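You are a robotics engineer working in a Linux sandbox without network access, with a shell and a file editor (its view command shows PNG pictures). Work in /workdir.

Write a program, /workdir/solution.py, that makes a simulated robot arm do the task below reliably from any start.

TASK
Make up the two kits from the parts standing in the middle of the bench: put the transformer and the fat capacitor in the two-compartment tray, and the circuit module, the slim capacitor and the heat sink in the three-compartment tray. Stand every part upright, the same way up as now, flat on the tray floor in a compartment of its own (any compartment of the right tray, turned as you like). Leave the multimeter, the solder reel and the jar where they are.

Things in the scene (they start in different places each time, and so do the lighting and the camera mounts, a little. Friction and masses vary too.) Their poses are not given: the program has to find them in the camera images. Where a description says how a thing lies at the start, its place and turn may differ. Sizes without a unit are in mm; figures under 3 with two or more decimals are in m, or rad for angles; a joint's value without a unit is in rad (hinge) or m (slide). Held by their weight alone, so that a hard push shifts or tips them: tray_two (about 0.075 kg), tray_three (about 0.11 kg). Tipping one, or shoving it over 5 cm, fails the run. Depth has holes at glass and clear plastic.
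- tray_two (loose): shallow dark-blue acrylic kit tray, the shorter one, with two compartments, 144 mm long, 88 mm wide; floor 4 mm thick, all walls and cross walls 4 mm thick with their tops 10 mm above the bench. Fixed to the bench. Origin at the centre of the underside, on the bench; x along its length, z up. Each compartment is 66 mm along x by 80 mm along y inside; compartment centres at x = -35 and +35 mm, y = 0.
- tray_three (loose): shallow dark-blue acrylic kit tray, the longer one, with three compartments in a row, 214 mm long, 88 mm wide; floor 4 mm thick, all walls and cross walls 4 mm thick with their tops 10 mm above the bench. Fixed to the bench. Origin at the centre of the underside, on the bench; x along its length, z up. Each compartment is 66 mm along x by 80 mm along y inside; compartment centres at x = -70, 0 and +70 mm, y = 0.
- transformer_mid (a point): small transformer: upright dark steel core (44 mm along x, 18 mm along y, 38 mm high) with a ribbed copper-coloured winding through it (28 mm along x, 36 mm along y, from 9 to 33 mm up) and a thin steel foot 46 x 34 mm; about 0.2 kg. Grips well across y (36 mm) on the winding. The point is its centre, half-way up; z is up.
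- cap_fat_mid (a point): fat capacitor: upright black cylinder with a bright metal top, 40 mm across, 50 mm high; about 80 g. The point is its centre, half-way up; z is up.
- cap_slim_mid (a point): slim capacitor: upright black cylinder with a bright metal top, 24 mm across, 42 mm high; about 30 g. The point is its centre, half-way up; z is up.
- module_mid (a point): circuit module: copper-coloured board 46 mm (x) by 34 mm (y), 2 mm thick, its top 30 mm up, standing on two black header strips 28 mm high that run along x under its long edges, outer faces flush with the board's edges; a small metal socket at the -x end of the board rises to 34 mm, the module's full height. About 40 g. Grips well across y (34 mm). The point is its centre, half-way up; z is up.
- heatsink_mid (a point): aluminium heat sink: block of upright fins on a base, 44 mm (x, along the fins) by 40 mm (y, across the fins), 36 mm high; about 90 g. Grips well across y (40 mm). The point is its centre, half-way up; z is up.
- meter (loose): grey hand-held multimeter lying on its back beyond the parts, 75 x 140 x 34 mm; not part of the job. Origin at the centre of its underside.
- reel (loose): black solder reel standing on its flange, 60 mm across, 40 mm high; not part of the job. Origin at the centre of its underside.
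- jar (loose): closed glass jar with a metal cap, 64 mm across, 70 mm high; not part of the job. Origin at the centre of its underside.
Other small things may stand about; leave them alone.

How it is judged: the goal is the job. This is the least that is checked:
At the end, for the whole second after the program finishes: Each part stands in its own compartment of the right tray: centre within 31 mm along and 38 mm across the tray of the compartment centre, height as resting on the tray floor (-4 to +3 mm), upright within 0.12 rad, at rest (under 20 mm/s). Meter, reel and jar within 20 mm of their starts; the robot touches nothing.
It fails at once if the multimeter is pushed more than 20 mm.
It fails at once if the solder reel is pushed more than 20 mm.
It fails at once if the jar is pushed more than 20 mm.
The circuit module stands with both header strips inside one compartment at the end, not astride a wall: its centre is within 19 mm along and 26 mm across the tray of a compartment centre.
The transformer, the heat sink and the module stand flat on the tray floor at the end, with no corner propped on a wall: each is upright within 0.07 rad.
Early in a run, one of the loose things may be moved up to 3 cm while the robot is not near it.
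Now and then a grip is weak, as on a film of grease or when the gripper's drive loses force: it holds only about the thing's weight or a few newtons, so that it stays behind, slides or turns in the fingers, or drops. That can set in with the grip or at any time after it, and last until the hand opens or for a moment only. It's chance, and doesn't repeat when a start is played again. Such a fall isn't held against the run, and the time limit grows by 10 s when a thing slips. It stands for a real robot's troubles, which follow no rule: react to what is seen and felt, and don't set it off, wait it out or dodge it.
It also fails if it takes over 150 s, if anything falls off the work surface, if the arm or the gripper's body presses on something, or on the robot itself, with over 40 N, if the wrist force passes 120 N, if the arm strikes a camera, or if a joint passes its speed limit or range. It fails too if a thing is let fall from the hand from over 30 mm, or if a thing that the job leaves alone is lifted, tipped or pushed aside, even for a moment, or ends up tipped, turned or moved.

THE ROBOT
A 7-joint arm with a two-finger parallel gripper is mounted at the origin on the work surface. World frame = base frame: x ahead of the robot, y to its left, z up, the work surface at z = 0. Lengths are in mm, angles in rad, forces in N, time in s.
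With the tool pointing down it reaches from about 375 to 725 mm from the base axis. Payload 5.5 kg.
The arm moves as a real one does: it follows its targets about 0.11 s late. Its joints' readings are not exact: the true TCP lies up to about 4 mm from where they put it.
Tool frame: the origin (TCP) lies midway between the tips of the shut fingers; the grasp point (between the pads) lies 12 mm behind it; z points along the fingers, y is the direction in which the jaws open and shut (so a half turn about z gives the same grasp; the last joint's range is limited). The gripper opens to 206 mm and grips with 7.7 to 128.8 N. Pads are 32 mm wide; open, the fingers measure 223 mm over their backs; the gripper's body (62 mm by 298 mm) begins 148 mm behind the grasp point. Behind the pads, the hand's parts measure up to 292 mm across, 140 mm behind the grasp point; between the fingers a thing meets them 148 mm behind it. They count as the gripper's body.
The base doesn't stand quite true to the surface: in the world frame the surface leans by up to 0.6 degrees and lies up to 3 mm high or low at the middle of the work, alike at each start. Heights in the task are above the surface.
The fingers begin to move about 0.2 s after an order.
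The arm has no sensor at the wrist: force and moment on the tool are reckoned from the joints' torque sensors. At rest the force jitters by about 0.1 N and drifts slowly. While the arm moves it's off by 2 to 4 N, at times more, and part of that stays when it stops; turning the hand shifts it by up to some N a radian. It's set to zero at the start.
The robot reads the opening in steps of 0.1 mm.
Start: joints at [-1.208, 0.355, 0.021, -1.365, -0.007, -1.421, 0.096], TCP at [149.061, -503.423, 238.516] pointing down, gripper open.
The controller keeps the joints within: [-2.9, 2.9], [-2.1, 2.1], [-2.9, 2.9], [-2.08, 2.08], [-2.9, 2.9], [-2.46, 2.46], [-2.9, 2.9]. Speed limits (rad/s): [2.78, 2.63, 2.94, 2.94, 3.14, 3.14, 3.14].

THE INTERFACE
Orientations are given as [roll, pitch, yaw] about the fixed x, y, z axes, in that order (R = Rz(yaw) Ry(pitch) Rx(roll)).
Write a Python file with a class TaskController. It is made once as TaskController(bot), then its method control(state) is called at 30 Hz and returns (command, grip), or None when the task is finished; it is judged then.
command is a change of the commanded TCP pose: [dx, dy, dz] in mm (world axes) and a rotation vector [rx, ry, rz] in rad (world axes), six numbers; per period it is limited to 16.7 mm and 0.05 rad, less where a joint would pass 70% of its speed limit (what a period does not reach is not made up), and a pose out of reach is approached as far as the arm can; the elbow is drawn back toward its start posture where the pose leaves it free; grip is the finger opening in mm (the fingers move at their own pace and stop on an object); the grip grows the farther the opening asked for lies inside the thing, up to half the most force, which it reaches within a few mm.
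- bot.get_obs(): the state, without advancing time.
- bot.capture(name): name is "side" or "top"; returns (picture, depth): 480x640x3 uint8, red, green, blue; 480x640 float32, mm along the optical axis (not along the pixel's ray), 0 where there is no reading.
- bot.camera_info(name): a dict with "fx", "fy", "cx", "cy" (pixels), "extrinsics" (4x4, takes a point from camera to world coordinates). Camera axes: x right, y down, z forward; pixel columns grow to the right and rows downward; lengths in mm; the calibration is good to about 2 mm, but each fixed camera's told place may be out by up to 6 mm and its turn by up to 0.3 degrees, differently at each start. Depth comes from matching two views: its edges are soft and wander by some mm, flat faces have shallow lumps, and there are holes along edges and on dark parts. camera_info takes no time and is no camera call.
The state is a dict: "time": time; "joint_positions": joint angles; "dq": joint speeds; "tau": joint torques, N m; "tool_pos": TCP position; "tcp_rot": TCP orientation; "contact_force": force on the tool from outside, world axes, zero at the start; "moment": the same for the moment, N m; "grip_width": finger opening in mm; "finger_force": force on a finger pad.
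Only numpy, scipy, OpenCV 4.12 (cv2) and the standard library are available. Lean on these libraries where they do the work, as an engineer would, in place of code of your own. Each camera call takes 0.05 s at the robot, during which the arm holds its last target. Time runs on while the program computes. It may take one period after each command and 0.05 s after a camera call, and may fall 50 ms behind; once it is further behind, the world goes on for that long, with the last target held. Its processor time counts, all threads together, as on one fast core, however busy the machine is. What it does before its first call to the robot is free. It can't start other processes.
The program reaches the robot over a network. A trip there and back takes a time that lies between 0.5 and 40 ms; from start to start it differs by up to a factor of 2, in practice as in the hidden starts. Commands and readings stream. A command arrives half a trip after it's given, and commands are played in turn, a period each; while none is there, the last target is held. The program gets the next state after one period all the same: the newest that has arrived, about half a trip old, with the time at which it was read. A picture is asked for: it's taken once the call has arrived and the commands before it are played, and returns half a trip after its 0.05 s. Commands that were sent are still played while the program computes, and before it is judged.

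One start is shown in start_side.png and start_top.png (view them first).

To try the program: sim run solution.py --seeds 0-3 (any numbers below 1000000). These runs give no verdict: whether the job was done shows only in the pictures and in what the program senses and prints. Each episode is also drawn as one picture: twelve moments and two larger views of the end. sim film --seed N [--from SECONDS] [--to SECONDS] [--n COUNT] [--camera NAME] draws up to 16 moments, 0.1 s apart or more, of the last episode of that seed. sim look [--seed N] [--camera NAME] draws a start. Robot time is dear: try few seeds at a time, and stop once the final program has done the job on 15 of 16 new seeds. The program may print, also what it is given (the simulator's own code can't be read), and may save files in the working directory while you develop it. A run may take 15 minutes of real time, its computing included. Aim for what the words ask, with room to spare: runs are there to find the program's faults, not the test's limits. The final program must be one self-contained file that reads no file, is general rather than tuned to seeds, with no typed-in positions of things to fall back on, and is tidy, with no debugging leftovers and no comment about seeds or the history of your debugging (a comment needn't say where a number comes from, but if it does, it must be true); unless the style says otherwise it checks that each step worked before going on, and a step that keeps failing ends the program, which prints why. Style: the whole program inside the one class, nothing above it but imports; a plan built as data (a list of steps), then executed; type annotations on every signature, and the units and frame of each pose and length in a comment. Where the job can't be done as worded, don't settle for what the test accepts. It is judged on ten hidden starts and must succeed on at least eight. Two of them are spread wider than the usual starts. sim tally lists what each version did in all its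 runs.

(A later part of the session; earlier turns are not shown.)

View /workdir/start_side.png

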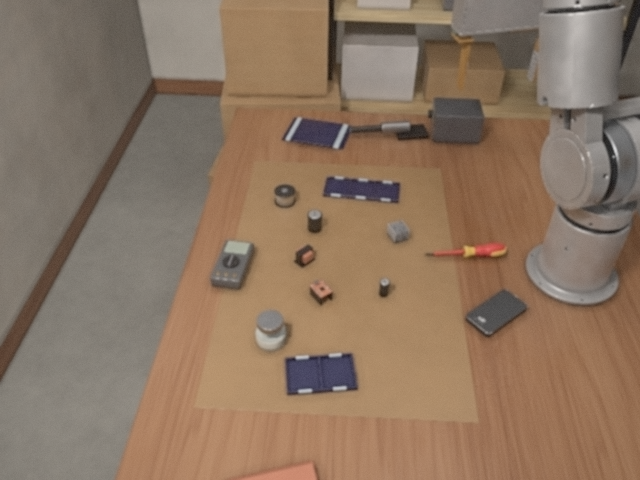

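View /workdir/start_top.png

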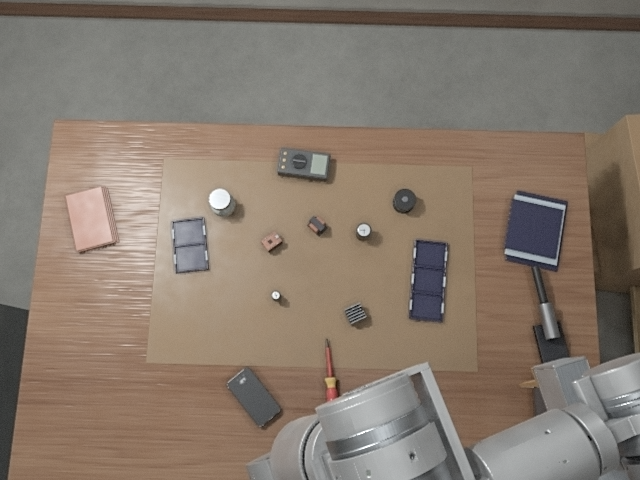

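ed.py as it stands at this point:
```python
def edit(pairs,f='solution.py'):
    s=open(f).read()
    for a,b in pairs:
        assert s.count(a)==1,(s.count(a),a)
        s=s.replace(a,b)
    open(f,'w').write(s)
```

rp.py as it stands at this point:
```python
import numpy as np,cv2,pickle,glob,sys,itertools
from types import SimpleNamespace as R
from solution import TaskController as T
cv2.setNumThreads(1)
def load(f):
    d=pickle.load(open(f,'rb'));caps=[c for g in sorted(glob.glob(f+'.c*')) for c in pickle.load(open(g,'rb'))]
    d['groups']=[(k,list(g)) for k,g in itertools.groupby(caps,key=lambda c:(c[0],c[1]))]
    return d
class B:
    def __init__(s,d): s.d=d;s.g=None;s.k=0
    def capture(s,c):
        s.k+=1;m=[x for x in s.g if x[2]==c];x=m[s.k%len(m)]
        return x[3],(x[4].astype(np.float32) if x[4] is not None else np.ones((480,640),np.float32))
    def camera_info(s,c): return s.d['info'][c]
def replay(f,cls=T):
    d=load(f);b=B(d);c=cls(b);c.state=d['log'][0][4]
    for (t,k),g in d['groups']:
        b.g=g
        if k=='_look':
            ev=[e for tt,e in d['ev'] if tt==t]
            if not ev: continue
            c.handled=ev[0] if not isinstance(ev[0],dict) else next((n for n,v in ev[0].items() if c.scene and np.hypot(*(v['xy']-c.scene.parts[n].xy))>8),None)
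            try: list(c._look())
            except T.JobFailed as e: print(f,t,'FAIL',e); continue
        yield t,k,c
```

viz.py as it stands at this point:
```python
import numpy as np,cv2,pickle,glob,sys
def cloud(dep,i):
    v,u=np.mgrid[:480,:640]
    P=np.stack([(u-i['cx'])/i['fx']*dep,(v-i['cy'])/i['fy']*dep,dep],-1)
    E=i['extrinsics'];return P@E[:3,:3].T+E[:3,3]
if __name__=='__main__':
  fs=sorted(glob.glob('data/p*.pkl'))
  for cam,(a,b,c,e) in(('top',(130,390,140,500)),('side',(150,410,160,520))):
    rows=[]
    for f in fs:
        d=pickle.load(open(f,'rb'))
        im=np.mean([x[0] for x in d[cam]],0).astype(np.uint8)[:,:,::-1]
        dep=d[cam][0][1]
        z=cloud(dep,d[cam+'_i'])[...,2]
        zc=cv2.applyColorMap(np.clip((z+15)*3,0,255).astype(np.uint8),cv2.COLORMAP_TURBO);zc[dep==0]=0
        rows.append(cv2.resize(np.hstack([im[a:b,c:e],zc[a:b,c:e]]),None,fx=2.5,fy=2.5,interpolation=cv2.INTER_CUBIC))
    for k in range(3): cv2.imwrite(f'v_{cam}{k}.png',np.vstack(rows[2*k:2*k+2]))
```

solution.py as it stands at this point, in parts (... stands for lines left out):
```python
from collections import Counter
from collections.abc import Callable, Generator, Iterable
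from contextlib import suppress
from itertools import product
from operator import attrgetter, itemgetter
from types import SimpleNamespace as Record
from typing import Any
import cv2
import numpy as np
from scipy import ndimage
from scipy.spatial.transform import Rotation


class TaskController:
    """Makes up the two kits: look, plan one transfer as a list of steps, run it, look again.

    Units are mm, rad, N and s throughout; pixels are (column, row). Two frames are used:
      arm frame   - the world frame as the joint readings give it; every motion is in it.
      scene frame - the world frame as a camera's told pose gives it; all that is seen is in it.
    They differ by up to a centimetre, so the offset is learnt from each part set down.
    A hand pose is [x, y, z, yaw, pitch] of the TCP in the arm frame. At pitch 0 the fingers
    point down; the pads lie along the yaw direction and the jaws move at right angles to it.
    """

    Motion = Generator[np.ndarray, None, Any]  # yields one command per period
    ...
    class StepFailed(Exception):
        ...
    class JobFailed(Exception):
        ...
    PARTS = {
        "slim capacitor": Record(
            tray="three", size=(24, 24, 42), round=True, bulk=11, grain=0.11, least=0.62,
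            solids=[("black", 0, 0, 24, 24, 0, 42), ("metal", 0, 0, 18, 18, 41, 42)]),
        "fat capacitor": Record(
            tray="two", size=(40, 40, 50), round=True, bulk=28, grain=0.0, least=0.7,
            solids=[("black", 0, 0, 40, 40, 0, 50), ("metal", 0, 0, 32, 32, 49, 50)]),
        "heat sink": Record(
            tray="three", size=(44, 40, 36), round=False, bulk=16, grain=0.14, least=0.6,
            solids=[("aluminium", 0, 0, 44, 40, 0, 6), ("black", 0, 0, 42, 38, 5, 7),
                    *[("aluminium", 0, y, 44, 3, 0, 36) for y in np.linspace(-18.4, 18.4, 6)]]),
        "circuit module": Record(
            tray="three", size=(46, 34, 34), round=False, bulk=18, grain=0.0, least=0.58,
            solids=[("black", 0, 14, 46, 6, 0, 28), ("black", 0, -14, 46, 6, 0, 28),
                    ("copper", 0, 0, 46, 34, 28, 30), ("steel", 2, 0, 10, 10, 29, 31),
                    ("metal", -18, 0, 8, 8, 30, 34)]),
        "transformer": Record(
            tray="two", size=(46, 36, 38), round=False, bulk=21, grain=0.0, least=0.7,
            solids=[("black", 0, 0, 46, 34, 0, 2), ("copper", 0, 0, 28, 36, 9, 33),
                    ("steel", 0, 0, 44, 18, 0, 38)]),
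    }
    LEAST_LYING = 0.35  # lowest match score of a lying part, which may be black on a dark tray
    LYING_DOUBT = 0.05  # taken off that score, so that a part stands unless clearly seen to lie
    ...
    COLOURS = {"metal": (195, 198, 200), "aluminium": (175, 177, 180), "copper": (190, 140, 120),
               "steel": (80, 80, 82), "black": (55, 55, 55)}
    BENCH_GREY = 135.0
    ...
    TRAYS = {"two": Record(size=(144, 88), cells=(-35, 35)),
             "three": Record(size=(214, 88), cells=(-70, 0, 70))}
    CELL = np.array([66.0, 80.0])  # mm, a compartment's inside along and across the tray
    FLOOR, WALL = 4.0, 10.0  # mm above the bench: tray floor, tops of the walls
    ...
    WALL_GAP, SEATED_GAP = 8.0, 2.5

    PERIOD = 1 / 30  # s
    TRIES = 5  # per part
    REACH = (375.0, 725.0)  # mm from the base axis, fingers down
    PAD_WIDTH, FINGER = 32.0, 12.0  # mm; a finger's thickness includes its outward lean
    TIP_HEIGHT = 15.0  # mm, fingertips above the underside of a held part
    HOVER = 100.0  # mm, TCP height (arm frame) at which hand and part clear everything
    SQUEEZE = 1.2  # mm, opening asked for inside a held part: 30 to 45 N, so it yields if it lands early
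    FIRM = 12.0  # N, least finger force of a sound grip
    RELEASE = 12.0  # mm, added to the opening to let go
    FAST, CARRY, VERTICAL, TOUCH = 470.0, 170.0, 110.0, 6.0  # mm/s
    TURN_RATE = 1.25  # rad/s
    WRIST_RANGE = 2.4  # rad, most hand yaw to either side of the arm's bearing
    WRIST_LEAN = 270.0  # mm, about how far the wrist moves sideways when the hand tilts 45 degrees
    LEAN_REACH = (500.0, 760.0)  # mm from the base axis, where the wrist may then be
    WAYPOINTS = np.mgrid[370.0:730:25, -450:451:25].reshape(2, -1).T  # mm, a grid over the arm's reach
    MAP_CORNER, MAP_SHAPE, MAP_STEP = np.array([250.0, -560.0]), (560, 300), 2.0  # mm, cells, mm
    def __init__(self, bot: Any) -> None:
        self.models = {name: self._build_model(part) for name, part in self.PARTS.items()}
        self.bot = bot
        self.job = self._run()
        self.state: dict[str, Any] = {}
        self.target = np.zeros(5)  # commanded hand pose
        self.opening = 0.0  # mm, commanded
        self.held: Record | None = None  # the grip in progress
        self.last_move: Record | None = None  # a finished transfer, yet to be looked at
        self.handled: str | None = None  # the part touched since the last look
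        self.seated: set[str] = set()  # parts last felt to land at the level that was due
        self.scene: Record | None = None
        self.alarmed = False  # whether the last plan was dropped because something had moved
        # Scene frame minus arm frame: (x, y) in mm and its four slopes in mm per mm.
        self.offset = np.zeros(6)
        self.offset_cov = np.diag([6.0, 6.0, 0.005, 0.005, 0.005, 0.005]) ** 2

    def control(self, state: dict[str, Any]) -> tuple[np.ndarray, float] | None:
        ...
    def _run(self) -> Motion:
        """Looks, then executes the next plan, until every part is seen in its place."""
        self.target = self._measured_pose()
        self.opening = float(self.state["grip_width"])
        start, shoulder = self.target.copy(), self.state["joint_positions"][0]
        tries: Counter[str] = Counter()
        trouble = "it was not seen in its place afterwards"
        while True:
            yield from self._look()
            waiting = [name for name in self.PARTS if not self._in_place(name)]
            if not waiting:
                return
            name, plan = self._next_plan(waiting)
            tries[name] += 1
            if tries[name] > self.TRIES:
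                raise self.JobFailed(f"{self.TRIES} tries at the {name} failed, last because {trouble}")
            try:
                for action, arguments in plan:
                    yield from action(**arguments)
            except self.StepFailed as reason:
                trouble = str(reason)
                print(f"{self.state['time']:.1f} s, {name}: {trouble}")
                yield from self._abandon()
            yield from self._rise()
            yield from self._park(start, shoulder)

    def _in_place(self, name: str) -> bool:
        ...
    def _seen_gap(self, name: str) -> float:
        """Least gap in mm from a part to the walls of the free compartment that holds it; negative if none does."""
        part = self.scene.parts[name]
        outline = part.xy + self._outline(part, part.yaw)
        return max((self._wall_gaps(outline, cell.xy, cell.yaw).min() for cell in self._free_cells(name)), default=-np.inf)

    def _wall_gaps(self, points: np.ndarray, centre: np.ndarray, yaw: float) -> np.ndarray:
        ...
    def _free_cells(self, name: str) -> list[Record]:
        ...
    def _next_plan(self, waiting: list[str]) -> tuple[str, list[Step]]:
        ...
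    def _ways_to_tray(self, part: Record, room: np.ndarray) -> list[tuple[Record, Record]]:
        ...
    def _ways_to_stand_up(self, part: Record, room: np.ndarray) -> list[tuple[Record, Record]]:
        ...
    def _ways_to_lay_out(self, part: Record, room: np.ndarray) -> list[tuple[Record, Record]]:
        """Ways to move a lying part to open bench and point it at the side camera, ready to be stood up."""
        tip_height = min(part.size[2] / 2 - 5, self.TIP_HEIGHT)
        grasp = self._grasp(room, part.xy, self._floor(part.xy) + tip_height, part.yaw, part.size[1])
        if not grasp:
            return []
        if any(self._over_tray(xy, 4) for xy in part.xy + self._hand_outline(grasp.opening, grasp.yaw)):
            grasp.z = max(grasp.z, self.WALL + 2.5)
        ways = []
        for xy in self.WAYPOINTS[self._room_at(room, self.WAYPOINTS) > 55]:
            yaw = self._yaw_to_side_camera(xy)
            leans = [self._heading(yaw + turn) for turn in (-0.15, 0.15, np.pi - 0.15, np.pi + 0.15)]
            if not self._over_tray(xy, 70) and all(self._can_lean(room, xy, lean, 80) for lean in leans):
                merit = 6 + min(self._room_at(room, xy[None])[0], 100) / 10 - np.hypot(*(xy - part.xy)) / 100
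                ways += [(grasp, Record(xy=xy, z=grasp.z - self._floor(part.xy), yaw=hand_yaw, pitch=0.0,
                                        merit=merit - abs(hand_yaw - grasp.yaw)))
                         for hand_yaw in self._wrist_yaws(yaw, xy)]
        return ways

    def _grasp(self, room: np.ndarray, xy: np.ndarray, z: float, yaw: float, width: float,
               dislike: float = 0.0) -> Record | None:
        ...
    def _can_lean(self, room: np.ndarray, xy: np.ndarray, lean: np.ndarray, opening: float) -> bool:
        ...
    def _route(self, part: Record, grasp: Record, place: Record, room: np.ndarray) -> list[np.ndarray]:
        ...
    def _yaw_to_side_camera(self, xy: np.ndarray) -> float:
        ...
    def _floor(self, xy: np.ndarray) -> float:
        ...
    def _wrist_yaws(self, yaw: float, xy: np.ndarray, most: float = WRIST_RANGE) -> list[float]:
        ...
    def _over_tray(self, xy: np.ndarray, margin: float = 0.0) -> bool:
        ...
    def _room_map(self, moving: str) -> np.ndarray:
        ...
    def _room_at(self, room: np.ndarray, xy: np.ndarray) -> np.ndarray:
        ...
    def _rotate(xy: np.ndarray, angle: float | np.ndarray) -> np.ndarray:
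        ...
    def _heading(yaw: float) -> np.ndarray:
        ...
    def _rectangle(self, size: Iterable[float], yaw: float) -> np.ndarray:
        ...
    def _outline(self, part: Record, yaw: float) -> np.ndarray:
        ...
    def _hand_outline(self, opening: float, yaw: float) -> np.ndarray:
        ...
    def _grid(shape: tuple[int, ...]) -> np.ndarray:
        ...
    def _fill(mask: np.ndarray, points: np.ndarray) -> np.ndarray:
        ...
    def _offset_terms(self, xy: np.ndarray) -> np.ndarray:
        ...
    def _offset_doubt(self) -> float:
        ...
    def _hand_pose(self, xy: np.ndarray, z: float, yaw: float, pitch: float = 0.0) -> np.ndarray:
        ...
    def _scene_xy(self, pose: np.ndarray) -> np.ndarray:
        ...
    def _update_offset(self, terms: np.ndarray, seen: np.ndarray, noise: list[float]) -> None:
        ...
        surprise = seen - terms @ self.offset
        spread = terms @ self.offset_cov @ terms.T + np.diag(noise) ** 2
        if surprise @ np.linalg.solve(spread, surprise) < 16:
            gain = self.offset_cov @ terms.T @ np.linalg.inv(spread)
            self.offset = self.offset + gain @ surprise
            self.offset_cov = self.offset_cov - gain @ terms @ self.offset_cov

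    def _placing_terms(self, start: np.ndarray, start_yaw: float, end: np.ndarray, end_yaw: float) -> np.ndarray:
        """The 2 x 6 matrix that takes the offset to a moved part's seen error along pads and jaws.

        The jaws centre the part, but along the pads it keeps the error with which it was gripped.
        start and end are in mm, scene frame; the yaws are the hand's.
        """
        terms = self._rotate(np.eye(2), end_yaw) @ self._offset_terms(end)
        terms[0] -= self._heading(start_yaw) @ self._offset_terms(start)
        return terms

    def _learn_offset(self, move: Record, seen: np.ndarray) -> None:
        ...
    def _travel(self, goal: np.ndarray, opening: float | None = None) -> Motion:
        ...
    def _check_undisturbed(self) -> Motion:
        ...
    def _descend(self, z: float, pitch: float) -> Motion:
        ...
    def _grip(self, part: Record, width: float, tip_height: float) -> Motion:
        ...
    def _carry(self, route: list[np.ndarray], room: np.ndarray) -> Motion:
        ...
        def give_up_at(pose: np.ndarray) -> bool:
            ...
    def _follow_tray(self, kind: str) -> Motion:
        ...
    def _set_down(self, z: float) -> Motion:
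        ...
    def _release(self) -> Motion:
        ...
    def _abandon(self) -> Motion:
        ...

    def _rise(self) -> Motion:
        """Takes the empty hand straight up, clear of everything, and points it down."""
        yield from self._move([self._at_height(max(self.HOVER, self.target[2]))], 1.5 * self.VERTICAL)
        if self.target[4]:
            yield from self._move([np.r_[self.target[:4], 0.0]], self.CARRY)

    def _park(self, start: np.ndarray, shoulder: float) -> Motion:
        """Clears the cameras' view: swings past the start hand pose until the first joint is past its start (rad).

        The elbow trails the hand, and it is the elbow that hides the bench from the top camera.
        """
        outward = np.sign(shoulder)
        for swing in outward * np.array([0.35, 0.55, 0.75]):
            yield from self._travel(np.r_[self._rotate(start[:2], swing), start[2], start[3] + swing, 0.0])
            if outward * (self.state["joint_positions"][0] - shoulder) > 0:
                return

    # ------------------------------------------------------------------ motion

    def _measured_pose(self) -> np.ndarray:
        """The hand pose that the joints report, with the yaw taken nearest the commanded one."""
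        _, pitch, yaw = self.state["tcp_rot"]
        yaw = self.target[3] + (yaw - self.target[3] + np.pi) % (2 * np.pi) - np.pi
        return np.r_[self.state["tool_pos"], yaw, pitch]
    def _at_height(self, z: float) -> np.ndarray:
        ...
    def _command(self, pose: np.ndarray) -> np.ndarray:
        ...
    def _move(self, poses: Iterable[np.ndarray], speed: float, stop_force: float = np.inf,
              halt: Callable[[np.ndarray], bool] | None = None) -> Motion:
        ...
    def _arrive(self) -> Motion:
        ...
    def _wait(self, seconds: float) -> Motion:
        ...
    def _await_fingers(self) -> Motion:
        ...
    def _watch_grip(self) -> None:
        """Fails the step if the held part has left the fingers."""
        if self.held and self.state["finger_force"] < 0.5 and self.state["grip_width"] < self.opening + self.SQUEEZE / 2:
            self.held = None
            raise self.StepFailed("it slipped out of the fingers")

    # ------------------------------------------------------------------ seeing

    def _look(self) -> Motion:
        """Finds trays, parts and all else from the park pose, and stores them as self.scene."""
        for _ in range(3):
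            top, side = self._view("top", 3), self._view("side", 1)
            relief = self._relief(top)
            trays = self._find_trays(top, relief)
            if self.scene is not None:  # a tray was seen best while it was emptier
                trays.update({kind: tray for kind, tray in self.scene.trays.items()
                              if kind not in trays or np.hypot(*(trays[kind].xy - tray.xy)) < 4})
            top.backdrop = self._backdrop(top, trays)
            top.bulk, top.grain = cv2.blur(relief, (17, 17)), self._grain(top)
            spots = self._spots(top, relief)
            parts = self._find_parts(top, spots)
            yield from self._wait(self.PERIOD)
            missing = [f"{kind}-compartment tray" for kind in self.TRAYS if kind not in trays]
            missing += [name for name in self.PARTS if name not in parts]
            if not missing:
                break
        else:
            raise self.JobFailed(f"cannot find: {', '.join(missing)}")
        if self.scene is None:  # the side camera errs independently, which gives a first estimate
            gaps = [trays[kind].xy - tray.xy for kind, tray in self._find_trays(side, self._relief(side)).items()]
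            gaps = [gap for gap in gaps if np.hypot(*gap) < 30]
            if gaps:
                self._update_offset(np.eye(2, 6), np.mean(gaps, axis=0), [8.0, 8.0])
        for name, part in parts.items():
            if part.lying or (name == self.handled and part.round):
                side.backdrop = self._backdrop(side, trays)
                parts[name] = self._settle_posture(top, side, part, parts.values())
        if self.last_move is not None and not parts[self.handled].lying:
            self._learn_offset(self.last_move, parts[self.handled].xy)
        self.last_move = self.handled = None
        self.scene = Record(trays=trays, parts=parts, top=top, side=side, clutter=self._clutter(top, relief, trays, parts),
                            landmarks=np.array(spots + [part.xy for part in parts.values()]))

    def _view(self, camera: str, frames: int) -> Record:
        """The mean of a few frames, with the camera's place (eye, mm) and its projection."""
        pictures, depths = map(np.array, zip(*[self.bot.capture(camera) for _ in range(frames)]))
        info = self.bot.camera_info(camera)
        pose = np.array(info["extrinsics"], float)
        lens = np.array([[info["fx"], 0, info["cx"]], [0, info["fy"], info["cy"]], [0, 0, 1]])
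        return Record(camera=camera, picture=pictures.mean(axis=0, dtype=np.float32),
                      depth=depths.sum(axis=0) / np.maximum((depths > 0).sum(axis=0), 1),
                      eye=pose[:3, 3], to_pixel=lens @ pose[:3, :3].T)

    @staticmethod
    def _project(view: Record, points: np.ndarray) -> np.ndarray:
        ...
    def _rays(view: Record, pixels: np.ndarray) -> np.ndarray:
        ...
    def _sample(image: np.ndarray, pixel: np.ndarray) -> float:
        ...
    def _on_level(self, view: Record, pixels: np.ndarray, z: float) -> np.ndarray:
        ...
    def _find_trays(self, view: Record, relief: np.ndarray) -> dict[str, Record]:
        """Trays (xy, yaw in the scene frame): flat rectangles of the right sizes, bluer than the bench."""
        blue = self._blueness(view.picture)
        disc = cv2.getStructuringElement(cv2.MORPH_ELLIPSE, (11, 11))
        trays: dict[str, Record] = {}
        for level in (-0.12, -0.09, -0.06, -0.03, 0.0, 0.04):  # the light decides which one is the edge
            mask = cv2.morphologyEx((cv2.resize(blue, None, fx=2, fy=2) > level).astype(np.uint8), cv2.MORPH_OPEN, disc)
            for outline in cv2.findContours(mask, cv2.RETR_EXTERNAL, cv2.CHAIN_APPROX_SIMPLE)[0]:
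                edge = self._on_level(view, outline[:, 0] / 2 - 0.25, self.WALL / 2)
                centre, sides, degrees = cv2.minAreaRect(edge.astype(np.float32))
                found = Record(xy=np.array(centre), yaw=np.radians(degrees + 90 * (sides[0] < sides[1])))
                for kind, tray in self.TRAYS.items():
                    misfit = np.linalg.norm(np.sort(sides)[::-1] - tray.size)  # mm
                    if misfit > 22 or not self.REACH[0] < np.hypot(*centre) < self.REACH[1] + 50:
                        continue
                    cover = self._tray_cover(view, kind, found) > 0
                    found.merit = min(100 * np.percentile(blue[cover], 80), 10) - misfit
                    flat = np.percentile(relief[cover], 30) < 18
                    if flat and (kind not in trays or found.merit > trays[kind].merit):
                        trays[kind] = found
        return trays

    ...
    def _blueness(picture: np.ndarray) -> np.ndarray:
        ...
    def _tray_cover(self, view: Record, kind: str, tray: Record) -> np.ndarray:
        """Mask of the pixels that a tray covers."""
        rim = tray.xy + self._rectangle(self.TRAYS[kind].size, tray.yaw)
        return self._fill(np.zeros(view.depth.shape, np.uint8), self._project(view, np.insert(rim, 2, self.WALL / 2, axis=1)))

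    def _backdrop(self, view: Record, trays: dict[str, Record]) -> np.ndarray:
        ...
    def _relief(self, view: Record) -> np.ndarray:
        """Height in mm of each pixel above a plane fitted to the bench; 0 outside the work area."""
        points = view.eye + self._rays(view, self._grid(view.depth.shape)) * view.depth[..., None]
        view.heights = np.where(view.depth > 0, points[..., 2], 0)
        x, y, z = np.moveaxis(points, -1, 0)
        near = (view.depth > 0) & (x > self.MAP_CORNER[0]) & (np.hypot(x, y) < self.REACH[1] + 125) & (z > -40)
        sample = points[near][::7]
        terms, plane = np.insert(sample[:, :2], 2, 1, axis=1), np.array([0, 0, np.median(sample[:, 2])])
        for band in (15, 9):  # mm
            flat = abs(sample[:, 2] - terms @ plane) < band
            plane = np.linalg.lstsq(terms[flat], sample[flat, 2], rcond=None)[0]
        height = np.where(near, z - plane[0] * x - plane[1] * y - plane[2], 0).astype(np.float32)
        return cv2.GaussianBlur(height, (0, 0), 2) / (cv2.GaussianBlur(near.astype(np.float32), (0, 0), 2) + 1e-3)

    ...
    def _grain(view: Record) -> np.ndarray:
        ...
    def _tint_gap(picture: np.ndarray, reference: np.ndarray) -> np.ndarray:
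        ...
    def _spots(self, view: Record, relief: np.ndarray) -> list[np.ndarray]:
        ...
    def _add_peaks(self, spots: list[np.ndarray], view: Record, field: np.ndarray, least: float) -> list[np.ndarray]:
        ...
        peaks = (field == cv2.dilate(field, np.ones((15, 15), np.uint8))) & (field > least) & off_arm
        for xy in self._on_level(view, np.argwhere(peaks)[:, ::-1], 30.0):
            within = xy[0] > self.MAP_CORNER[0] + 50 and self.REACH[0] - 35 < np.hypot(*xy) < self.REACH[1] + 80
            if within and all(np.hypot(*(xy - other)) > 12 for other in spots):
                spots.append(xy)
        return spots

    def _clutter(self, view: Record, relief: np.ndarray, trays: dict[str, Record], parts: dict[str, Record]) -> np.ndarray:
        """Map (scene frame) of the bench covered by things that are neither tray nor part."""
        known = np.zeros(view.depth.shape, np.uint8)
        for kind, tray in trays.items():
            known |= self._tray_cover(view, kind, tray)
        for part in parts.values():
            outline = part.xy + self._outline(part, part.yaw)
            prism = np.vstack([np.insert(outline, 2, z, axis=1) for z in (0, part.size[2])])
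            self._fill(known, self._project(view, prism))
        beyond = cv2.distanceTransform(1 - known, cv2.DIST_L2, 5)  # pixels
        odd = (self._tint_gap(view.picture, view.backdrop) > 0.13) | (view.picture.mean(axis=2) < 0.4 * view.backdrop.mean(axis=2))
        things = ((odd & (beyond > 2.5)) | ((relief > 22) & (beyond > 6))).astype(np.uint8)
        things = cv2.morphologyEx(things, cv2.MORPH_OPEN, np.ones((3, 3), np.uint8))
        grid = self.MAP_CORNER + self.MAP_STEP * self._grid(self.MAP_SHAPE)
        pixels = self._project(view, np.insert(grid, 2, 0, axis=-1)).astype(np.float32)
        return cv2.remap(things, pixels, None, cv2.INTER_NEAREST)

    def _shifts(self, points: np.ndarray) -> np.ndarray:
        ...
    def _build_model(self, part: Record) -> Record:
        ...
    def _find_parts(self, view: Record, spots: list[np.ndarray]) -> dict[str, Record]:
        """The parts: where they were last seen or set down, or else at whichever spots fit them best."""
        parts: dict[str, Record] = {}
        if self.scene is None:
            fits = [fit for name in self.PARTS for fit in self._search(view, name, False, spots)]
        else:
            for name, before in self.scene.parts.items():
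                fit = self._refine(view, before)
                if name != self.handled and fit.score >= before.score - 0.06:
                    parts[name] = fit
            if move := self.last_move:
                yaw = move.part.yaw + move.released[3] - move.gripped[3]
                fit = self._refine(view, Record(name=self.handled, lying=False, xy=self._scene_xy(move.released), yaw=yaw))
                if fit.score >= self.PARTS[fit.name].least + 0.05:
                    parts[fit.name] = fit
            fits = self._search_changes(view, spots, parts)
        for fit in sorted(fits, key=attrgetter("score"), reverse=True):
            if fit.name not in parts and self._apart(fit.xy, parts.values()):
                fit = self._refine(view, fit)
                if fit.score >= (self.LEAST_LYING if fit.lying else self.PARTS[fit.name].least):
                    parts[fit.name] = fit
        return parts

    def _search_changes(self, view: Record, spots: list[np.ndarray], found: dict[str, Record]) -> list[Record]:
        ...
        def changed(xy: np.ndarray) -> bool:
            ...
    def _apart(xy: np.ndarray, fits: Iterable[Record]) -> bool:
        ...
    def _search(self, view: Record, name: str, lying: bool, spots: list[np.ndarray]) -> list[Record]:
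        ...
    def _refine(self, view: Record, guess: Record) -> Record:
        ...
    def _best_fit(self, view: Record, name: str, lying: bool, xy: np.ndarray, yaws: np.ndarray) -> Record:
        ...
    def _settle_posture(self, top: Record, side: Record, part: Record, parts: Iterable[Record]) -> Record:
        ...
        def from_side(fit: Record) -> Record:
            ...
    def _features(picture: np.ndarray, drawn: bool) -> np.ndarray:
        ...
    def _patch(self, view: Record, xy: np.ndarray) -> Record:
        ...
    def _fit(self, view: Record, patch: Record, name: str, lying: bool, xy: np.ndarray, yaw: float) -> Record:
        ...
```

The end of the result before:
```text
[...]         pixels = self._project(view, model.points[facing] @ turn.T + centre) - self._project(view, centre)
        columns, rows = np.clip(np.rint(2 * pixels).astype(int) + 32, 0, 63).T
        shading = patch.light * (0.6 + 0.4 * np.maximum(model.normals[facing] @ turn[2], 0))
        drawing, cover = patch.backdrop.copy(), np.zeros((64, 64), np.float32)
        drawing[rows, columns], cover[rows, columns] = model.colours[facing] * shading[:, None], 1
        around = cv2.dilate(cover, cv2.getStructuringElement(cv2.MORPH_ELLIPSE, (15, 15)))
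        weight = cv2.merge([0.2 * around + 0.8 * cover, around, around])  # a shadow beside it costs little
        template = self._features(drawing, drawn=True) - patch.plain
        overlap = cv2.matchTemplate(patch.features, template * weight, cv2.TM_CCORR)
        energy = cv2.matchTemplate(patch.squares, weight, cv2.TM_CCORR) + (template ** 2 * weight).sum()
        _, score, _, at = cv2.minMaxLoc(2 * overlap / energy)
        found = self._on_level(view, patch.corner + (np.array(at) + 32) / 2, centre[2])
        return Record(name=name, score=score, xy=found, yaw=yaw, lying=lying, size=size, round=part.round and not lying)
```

```bash
cd /workdir; python3 - <<'E'
from ed import edit
def section(start,end,new):
    s=open('solution.py').read();a=s.index(start);b=s.index(end,a) if end else len(s)
    open('solution.py','w').write(s[:a]+new+s[b:])
section("    def _look(self)","    def _view(",'''    def _look(self) -> Motion:
        """Surveys the bench; if something is missing, swings the arm further out and looks again."""
        for further in (0.0, 0.15, None):
            missing = self._survey()
            yield from self._wait(self.PERIOD)
            if not missing:
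                return
            if further is not None:
                yield from self._park(further)
        raise self.JobFailed(f"cannot find: {', '.join(missing)}")

    def _survey(self) -> list[str]:
        """Finds trays, parts and all else and stores them as self.scene, or returns what is missing."""
        top, side = self._view("top", 3), self._view("side", 1)
        relief = self._relief(top)
        trays = self._find_trays(top, relief)
        if self.scene is not None:  # a tray that has not moved was seen best while it was emptier
            trays.update({kind: tray for kind, tray in self.scene.trays.items()
                          if kind not in trays or np.hypot(*(trays[kind].xy - tray.xy)) < 4})
        top.backdrop = self._backdrop(top, trays)
        top.bulk, top.grain = cv2.blur(relief, (17, 17)), self._grain(top)
        spots = self._spots(top, relief)
        parts = self._find_parts(top, spots)
        missing = [f"{kind}-compartment tray" for kind in self.TRAYS if kind not in trays]
        missing += [name for name in self.PARTS if name not in parts]
        if missing:
            return missing
        for name, part in parts.items():
            if part.lying or (name == self.handled and part.round):
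                side.backdrop = self._backdrop(side, trays)
                parts[name] = self._settle_posture(top, side, part, parts.values())
        if self.scene is None:
            self._guess_offset(trays, self._find_trays(side, self._relief(side)))
        elif self.last_move is not None and not parts[self.handled].lying:
            self._learn_offset(self.last_move, parts[self.handled].xy)
        self.last_move = self.handled = None
        self.scene = Record(trays=trays, parts=parts, top=top, side=side,
                            clutter=self._clutter(top, relief, trays, parts),
                            landmarks=np.array(spots + [part.xy for part in parts.values()]))
        return []

''')
section("    def _park(","    # ------------------------------------------------------------------ motion",'''    def _park(self, further: float = 0.0) -> Motion:
        """Clears the cameras' view by swinging the hand out past its start, and further (rad) if asked.

        It is the elbow that hides the bench, and it trails the hand, so the first joint is checked too.
        """
        start, outward = self.start.pose, np.sign(self.start.first_joint)
        for swing in outward * (np.array([0.35, 0.5, 0.65]) + further):
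            yield from self._travel(np.r_[self._rotate(start[:2], swing), start[2], start[3] + swing, 0.0])
            if outward * (self.state["joint_positions"][0] - self.start.first_joint) > further:
                return

''')
edit([
('''        start, shoulder = self.target.copy(), self.state["joint_positions"][0]
''','''        self.start = Record(pose=self.target.copy(), first_joint=self.state["joint_positions"][0])
'''),
('self._park(start, shoulder)','self._park()'),
('''        self.opening = 0.0  # mm, commanded
''','''        self.opening = 0.0  # mm, commanded
        self.start = Record()  # hand pose and first joint's angle (rad) at the start
'''),
('''    def _placing_terms(''','''    def _guess_offset(self, from_top: dict[str, Record], from_side: dict[str, Record]) -> None:
        """A first estimate of the offset from the trays, as the side camera errs independently of the top one."""
        gaps = [from_top[kind].xy - tray.xy for kind, tray in from_side.items()]
        gaps = [gap for gap in gaps if np.hypot(*gap) < 30]
        if gaps:
            self._update_offset(np.eye(2, 6), np.mean(gaps, axis=0), [8.0, 8.0])

    def _placing_terms('''),
("scene frame - the world frame as a camera's told pose gives it; all that is seen is in it.","scene frame - the world frame as the top camera's told pose gives it; all that is seen is in it."),
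('''        return max((self._wall_gaps(outline, cell.xy, cell.yaw).min() for cell in self._free_cells(name)), default=-np.inf)''',
'''        gaps = [self._wall_gaps(outline, cell.xy, cell.yaw).min() for cell in self._free_cells(name)]
        return max(gaps, default=-np.inf)'''),
('''                merit = 6 + min(self._room_at(room, xy[None])[0], 100) / 10 - np.hypot(*(xy - part.xy)) / 100''' ,'''                merit = 6 + min(self._room_at(room, xy[None])[0], 100) / 10 - np.hypot(*(xy - part.xy)) / 100'''),
('''        odd = (self._tint_gap(view.picture, view.backdrop) > 0.13) | (view.picture.mean(axis=2) < 0.4 * view.backdrop.mean(axis=2))
''','''        dark = view.picture.mean(axis=2) < 0.4 * view.backdrop.mean(axis=2)
        odd = dark | (self._tint_gap(view.picture, view.backdrop) > 0.13)
'''),
('''relief: np.ndarray, trays: dict[str, Record], parts: dict[str, Record]) -> np.ndarray:''','''relief: np.ndarray, trays: dict[str, Record],
                 parts: dict[str, Record]) -> np.ndarray:'''),
('''                fit = self._refine(view, Record(name=self.handled, lying=False, xy=self._scene_xy(move.released), yaw=yaw))
''','''                guess = Record(name=self.handled, lying=False, xy=self._scene_xy(move.released), yaw=yaw)
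                fit = self._refine(view, guess)
'''),
('''            mask = cv2.morphologyEx((cv2.resize(blue, None, fx=2, fy=2) > level).astype(np.uint8), cv2.MORPH_OPEN, disc)
''','''            mask = (cv2.resize(blue, None, fx=2, fy=2) > level).astype(np.uint8)
            mask = cv2.morphologyEx(mask, cv2.MORPH_OPEN, disc)
'''),
('''        return self._fill(np.zeros(view.depth.shape, np.uint8), self._project(view, np.insert(rim, 2, self.WALL / 2, axis=1)))''',
'''        pixels = self._project(view, np.insert(rim, 2, self.WALL / 2, axis=1))
        return self._fill(np.zeros(view.depth.shape, np.uint8), pixels)'''),
('''"""Height in mm of each pixel above a plane fitted to the bench; 0 outside the work area."""''','''"""Height in mm of each pixel above a plane fitted to the bench, 0 outside the work area.

        Also sets view.heights, the plain z in mm (scene frame) of every pixel.
        """'''),
('30 to 45 N, so it yields','about 25 to 45 N, so it yields'),
])
E
awk 'length>120{print FILENAME": "FNR": "$0}' solution.py
cat > t13.py <<'E'
from rp import *
from multiprocessing import Pool
class B0:
    def __init__(s,d): s.d=d;s.k=0
    def capture(s,c): s.k+=1;return s.d[c][s.k%4]
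    def camera_info(s,c): return s.d[c+'_i']
def job(f):
    d=pickle.load(open(f,'rb'));c=T(B0(d));c.state=d['st'];list(c._look());o=[]
    side=c.scene.side;side.backdrop=c._backdrop(side,c.scene.trays)
    for n in list(c.PARTS)[2:]:
        p=c.scene.parts[n];a=np.radians(np.r_[40:141:10,220:321:10])
        r=c._best_fit(c.scene.top,n,False,p.xy,p.yaw+a)
        pa=c._patch(side,p.xy)
        o+=[p.score-r.score,c._fit(side,pa,n,False,p.xy,p.yaw).score-c._fit(side,pa,n,False,p.xy,r.yaw).score]
    return o
r=np.array(Pool(4).map(job,sorted(glob.glob('data/p*.pkl'))))
for i in range(3):
    k=np.argsort(r[:,2*i])[:8];print(r[k,2*i].round(3),r[k,2*i+1].round(2),'side min',r[:,2*i+1].min().round(2))
E
OMP_NUM_THREADS=1 OPENBLAS_NUM_THREADS=1 python3 t13.py
```

```text
solution.py: 280:         spare = [min(gap, ample, self._room_at(room, xy + self._hand_outline(width + 2 * gap, yaw)).min()) for gap in gaps]
solution.py: 654:         if self.held and self.state["finger_force"] < 0.5 and self.state["grip_width"] < self.opening + self.SQUEEZE / 2:
[-0.016  0.011  0.012  0.014  0.015  0.017  0.018  0.018] [ 0.02 -0.    0.03 -0.03  0.01 -0.    0.01  0.  ] side min -0.04
[0.077 0.078 0.084 0.087 0.091 0.101 0.102 0.103] [0.29 0.18 0.19 0.25 0.08 0.07 0.39 0.11] side min -0.08
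[0.203 0.228 0.235 0.236 0.237 0.242 0.248 0.252] [0.14 0.15 0.17 0.12 0.17 0.13 0.13 0.05] side min 0.03
```

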